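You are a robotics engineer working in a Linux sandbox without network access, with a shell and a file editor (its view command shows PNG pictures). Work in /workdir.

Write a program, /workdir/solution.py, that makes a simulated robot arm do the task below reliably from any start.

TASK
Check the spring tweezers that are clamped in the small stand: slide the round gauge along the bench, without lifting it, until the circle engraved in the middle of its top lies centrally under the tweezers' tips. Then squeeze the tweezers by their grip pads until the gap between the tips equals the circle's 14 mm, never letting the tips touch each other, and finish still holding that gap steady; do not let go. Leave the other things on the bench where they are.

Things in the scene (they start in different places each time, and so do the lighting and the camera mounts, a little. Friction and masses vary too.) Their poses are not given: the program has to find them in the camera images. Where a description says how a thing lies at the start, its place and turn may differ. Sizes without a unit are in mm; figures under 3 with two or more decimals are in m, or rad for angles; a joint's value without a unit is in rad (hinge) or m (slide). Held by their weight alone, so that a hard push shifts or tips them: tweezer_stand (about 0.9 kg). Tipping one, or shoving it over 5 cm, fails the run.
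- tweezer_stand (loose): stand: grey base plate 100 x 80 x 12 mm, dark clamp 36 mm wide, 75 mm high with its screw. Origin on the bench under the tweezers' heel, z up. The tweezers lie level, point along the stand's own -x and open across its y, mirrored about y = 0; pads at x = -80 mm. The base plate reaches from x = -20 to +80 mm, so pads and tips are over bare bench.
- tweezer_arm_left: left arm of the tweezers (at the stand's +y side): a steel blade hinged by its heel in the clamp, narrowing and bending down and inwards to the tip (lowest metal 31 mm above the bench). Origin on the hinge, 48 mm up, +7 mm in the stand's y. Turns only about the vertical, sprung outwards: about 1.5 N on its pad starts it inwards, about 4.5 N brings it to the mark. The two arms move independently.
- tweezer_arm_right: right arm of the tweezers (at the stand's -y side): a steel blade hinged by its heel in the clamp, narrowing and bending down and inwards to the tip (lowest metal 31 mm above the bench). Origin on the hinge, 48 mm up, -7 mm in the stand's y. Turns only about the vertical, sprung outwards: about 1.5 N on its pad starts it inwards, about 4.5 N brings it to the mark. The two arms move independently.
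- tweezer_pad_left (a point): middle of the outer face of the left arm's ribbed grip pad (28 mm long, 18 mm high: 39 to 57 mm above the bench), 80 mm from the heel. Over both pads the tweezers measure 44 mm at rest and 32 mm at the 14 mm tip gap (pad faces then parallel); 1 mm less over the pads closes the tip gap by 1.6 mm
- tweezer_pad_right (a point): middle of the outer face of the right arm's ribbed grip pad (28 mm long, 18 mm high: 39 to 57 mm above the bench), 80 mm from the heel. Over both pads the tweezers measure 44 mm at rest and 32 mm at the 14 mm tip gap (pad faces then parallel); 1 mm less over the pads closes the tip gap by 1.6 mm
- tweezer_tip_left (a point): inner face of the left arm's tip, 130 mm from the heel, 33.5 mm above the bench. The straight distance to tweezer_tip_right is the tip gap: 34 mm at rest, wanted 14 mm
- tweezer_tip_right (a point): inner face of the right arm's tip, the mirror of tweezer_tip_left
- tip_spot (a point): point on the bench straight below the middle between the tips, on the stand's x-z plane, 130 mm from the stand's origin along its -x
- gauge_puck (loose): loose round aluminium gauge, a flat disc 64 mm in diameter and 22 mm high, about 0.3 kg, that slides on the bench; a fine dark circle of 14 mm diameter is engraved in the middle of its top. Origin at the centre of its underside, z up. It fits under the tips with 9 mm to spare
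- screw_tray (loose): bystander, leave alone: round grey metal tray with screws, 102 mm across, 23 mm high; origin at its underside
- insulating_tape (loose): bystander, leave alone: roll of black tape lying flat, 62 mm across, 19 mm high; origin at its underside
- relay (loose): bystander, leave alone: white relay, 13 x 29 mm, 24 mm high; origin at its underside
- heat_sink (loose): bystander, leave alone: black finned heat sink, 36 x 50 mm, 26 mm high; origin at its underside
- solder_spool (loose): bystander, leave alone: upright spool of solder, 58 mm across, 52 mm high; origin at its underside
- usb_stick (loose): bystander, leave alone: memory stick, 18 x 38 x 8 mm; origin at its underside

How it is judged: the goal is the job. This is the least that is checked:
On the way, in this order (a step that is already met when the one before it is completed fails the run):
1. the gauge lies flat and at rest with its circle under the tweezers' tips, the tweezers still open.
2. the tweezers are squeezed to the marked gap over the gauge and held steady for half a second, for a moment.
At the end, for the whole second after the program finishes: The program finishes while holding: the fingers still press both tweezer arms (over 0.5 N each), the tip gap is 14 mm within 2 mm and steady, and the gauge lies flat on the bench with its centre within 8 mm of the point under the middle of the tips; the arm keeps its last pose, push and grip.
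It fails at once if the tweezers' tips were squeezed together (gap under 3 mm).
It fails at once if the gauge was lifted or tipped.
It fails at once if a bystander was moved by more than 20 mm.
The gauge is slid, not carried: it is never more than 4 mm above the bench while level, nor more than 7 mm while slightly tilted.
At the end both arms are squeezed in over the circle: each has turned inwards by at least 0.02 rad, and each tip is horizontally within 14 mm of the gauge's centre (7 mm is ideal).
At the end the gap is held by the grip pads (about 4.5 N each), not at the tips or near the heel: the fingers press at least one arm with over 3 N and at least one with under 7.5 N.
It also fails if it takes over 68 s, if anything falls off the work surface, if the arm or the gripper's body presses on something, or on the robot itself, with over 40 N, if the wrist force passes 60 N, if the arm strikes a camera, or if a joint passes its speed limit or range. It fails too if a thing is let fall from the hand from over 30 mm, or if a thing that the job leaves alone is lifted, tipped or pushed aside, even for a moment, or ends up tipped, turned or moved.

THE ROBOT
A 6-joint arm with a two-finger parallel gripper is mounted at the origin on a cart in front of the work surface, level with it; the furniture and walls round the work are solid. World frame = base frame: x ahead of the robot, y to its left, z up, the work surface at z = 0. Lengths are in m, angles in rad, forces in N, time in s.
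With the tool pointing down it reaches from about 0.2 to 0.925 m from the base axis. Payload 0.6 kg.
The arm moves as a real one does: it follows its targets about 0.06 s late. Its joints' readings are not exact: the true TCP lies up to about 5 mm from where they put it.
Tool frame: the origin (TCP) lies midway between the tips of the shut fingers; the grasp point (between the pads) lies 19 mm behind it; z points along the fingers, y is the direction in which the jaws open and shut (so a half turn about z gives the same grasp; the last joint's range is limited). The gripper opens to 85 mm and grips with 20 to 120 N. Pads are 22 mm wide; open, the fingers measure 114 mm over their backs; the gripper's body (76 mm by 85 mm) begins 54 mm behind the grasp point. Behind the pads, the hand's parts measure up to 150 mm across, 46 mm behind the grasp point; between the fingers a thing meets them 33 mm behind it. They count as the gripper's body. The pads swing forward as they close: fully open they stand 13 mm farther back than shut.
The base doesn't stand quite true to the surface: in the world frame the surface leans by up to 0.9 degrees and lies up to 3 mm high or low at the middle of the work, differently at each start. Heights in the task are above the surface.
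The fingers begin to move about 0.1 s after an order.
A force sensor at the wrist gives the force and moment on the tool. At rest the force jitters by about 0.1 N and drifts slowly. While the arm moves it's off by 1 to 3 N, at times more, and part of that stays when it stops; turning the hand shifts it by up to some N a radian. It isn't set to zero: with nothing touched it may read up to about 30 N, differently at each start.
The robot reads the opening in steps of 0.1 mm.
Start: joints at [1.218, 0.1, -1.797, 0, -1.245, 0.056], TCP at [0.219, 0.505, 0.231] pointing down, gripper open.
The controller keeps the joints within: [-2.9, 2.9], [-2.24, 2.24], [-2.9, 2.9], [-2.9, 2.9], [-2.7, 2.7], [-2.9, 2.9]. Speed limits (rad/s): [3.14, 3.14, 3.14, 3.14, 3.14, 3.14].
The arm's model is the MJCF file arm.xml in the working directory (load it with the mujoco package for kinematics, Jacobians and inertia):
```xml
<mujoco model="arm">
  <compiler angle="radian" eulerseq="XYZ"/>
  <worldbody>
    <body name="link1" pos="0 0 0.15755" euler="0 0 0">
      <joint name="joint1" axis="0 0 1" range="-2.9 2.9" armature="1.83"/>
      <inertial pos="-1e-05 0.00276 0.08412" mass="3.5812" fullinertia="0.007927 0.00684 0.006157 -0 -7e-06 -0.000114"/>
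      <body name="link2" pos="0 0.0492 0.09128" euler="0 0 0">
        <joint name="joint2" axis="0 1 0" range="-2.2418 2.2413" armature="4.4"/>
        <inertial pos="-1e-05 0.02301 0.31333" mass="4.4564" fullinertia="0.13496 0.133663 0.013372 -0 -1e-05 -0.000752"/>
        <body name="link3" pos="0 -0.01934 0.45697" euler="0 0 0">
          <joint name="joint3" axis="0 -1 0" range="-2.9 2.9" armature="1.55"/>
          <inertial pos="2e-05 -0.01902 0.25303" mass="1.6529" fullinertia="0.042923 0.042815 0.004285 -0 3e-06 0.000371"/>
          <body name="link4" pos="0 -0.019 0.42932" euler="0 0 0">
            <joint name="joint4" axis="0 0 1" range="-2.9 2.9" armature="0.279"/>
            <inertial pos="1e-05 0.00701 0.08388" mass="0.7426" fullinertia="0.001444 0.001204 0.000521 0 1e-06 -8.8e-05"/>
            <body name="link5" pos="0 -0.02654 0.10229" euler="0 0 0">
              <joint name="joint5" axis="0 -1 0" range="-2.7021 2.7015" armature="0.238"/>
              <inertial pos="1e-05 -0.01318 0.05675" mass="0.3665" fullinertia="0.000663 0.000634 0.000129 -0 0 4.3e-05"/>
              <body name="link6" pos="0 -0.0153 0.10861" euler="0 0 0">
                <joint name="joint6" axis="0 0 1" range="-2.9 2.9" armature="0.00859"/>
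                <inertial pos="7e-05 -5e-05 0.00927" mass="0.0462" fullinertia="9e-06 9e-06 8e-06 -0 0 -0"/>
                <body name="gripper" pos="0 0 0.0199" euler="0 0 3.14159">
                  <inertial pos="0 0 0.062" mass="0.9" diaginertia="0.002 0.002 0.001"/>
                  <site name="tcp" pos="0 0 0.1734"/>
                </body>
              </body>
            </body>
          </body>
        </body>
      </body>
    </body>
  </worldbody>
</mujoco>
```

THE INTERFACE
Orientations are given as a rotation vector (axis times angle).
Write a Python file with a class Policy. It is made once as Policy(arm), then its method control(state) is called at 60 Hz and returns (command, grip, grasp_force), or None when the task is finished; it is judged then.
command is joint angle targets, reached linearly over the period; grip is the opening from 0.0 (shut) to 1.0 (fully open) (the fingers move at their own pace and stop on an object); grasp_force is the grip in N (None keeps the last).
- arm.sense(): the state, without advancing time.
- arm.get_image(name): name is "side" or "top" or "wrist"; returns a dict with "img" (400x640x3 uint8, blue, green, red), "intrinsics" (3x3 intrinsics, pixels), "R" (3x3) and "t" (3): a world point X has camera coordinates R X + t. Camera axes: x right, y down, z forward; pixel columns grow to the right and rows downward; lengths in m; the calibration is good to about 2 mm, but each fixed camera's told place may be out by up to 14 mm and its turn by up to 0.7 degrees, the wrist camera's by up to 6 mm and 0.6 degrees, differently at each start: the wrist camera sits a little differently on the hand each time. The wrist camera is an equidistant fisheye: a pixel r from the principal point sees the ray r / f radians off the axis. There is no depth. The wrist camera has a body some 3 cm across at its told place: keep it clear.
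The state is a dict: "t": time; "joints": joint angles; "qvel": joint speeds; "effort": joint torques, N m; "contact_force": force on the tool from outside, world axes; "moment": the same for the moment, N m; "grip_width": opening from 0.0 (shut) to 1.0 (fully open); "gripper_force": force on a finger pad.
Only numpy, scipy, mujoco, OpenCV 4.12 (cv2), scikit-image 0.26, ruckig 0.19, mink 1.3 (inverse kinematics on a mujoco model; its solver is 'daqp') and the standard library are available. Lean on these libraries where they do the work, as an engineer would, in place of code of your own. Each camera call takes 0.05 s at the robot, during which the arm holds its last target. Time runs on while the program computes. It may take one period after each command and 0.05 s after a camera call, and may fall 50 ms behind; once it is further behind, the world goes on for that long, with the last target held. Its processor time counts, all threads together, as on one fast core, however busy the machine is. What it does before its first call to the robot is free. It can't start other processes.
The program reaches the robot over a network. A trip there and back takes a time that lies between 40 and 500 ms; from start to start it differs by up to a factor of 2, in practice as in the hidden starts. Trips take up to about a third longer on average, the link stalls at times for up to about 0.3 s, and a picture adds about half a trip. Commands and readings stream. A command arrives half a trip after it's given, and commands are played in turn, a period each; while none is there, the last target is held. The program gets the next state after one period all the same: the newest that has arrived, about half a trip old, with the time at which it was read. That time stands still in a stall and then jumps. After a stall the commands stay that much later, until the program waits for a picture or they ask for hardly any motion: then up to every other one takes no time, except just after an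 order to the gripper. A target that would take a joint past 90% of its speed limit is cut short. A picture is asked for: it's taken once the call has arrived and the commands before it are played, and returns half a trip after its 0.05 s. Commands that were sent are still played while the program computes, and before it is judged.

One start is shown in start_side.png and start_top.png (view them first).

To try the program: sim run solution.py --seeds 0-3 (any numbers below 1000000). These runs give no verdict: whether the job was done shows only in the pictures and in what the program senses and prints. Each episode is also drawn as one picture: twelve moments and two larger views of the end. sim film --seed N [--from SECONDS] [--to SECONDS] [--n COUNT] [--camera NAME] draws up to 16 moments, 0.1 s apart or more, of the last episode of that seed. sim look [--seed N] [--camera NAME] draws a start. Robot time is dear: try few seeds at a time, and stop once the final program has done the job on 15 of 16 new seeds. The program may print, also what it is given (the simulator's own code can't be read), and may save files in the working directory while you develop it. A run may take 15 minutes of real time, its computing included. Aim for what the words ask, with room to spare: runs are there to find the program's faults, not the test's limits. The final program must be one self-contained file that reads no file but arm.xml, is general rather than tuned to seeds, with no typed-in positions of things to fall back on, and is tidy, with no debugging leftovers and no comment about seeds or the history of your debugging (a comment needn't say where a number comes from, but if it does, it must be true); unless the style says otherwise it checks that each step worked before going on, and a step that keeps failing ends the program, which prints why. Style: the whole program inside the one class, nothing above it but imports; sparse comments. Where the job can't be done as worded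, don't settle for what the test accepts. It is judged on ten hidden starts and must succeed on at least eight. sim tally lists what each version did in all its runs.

View /workdir/start_side.png

View /workdir/start_top.png

```bash
cd /workdir; ls -la; sim --help; sim run --help; sim look --help; sim film --help; nproc
```

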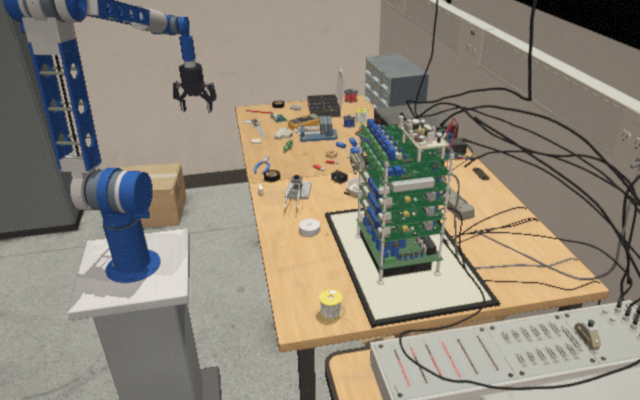

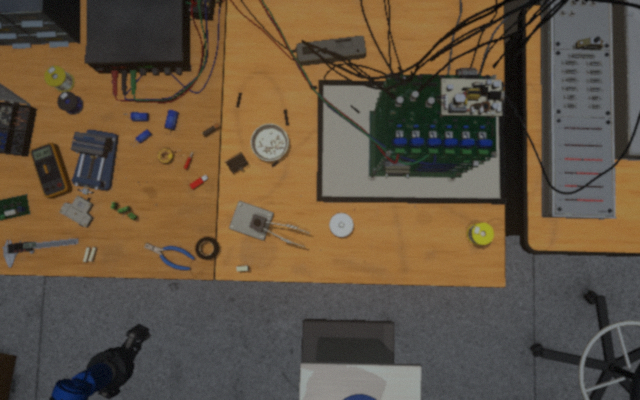

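```text
total 808
drwxr-xr-x  3 agent agent   4096 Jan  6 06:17 .
drwxr-xr-x 23 root  root    4096 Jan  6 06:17 ..
-rw-r--r--  1 agent agent   2065 Jan  1  1970 arm.xml
drwxr-xr-x  2 agent agent   4096 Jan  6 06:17 pics
-rw-r--r--  1 agent agent 405667 Jan  1  1970 start_side.png
-rw-r--r--  1 agent agent 401143 Jan  1  1970 start_top.png
usage: sim [-h] {run,look,film,tally} ...

positional arguments:
  {run,look,film,tally}

options:
  -h, --help            show this help message and exit
usage: sim run [-h] [--seeds SEEDS] [--film] program

positional arguments:
  program

options:
  -h, --help     show this help message and exit
  --seeds SEEDS
  --film
usage: sim look [-h] [--seed SEED] [--camera CAMERA]

options:
  -h, --help       show this help message and exit
  --seed SEED
  --camera CAMERA
usage: sim film [-h] [--seed SEED] [--from START] [--to STOP] [--n N]
                [--camera CAMERA]

options:
  -h, --help       show this help message and exit
  --seed SEED
  --from START
  --to STOP
  --n N
  --camera CAMERA
4
```

```bash
cd /workdir; for s in 0 1 2 3 4 5 6 7; do sim look --seed $s --camera top; done; sim look --seed 0 --camera wrist; sim look --seed 0; ls -la pics; sim tally
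```

```text
picture: /workdir/pics/look_1.png
picture: /workdir/pics/look_2.png
picture: /workdir/pics/look_3.png
picture: /workdir/pics/look_4.png
picture: /workdir/pics/look_5.png
picture: /workdir/pics/look_6.png
picture: /workdir/pics/look_7.png
picture: /workdir/pics/look_8.png
picture: /workdir/pics/look_9.png
picture: /workdir/pics/look_10.png
total 4012
drwxr-xr-x 2 agent agent   4096 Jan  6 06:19 .
drwxr-xr-x 3 agent agent   4096 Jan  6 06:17 ..
-rw-r--r-- 1 agent agent 409621 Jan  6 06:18 look_1.png
-rw-r--r-- 1 agent agent 401835 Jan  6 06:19 look_10.png
-rw-r--r-- 1 agent agent 408591 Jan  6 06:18 look_2.png
-rw-r--r-- 1 agent agent 413262 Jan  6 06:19 look_3.png
-rw-r--r-- 1 agent agent 410770 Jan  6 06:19 look_4.png
-rw-r--r-- 1 agent agent 412468 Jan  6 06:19 look_5.png
-rw-r--r-- 1 agent agent 411435 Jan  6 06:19 look_6.png
-rw-r--r-- 1 agent agent 402943 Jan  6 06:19 look_7.png
-rw-r--r-- 1 agent agent 408245 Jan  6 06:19 look_8.png
-rw-r--r-- 1 agent agent 401178 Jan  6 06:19 look_9.png
no runs yet
```

```bash
cd /workdir; python3 -c "
import cv2,numpy as np
I=[cv2.imread(f'pics/look_{i}.png')[90:310,160:540] for i in range(1,9)]
I=[cv2.resize(i,None,fx=2,fy=2,interpolation=cv2.INTER_CUBIC) for i in I]
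cv2.imwrite('m.png',np.vstack([np.hstack(I[i:i+2]) for i in range(0,8,2)]))"
```

View /workdir/m.png

View /workdir/pics/look_9.png

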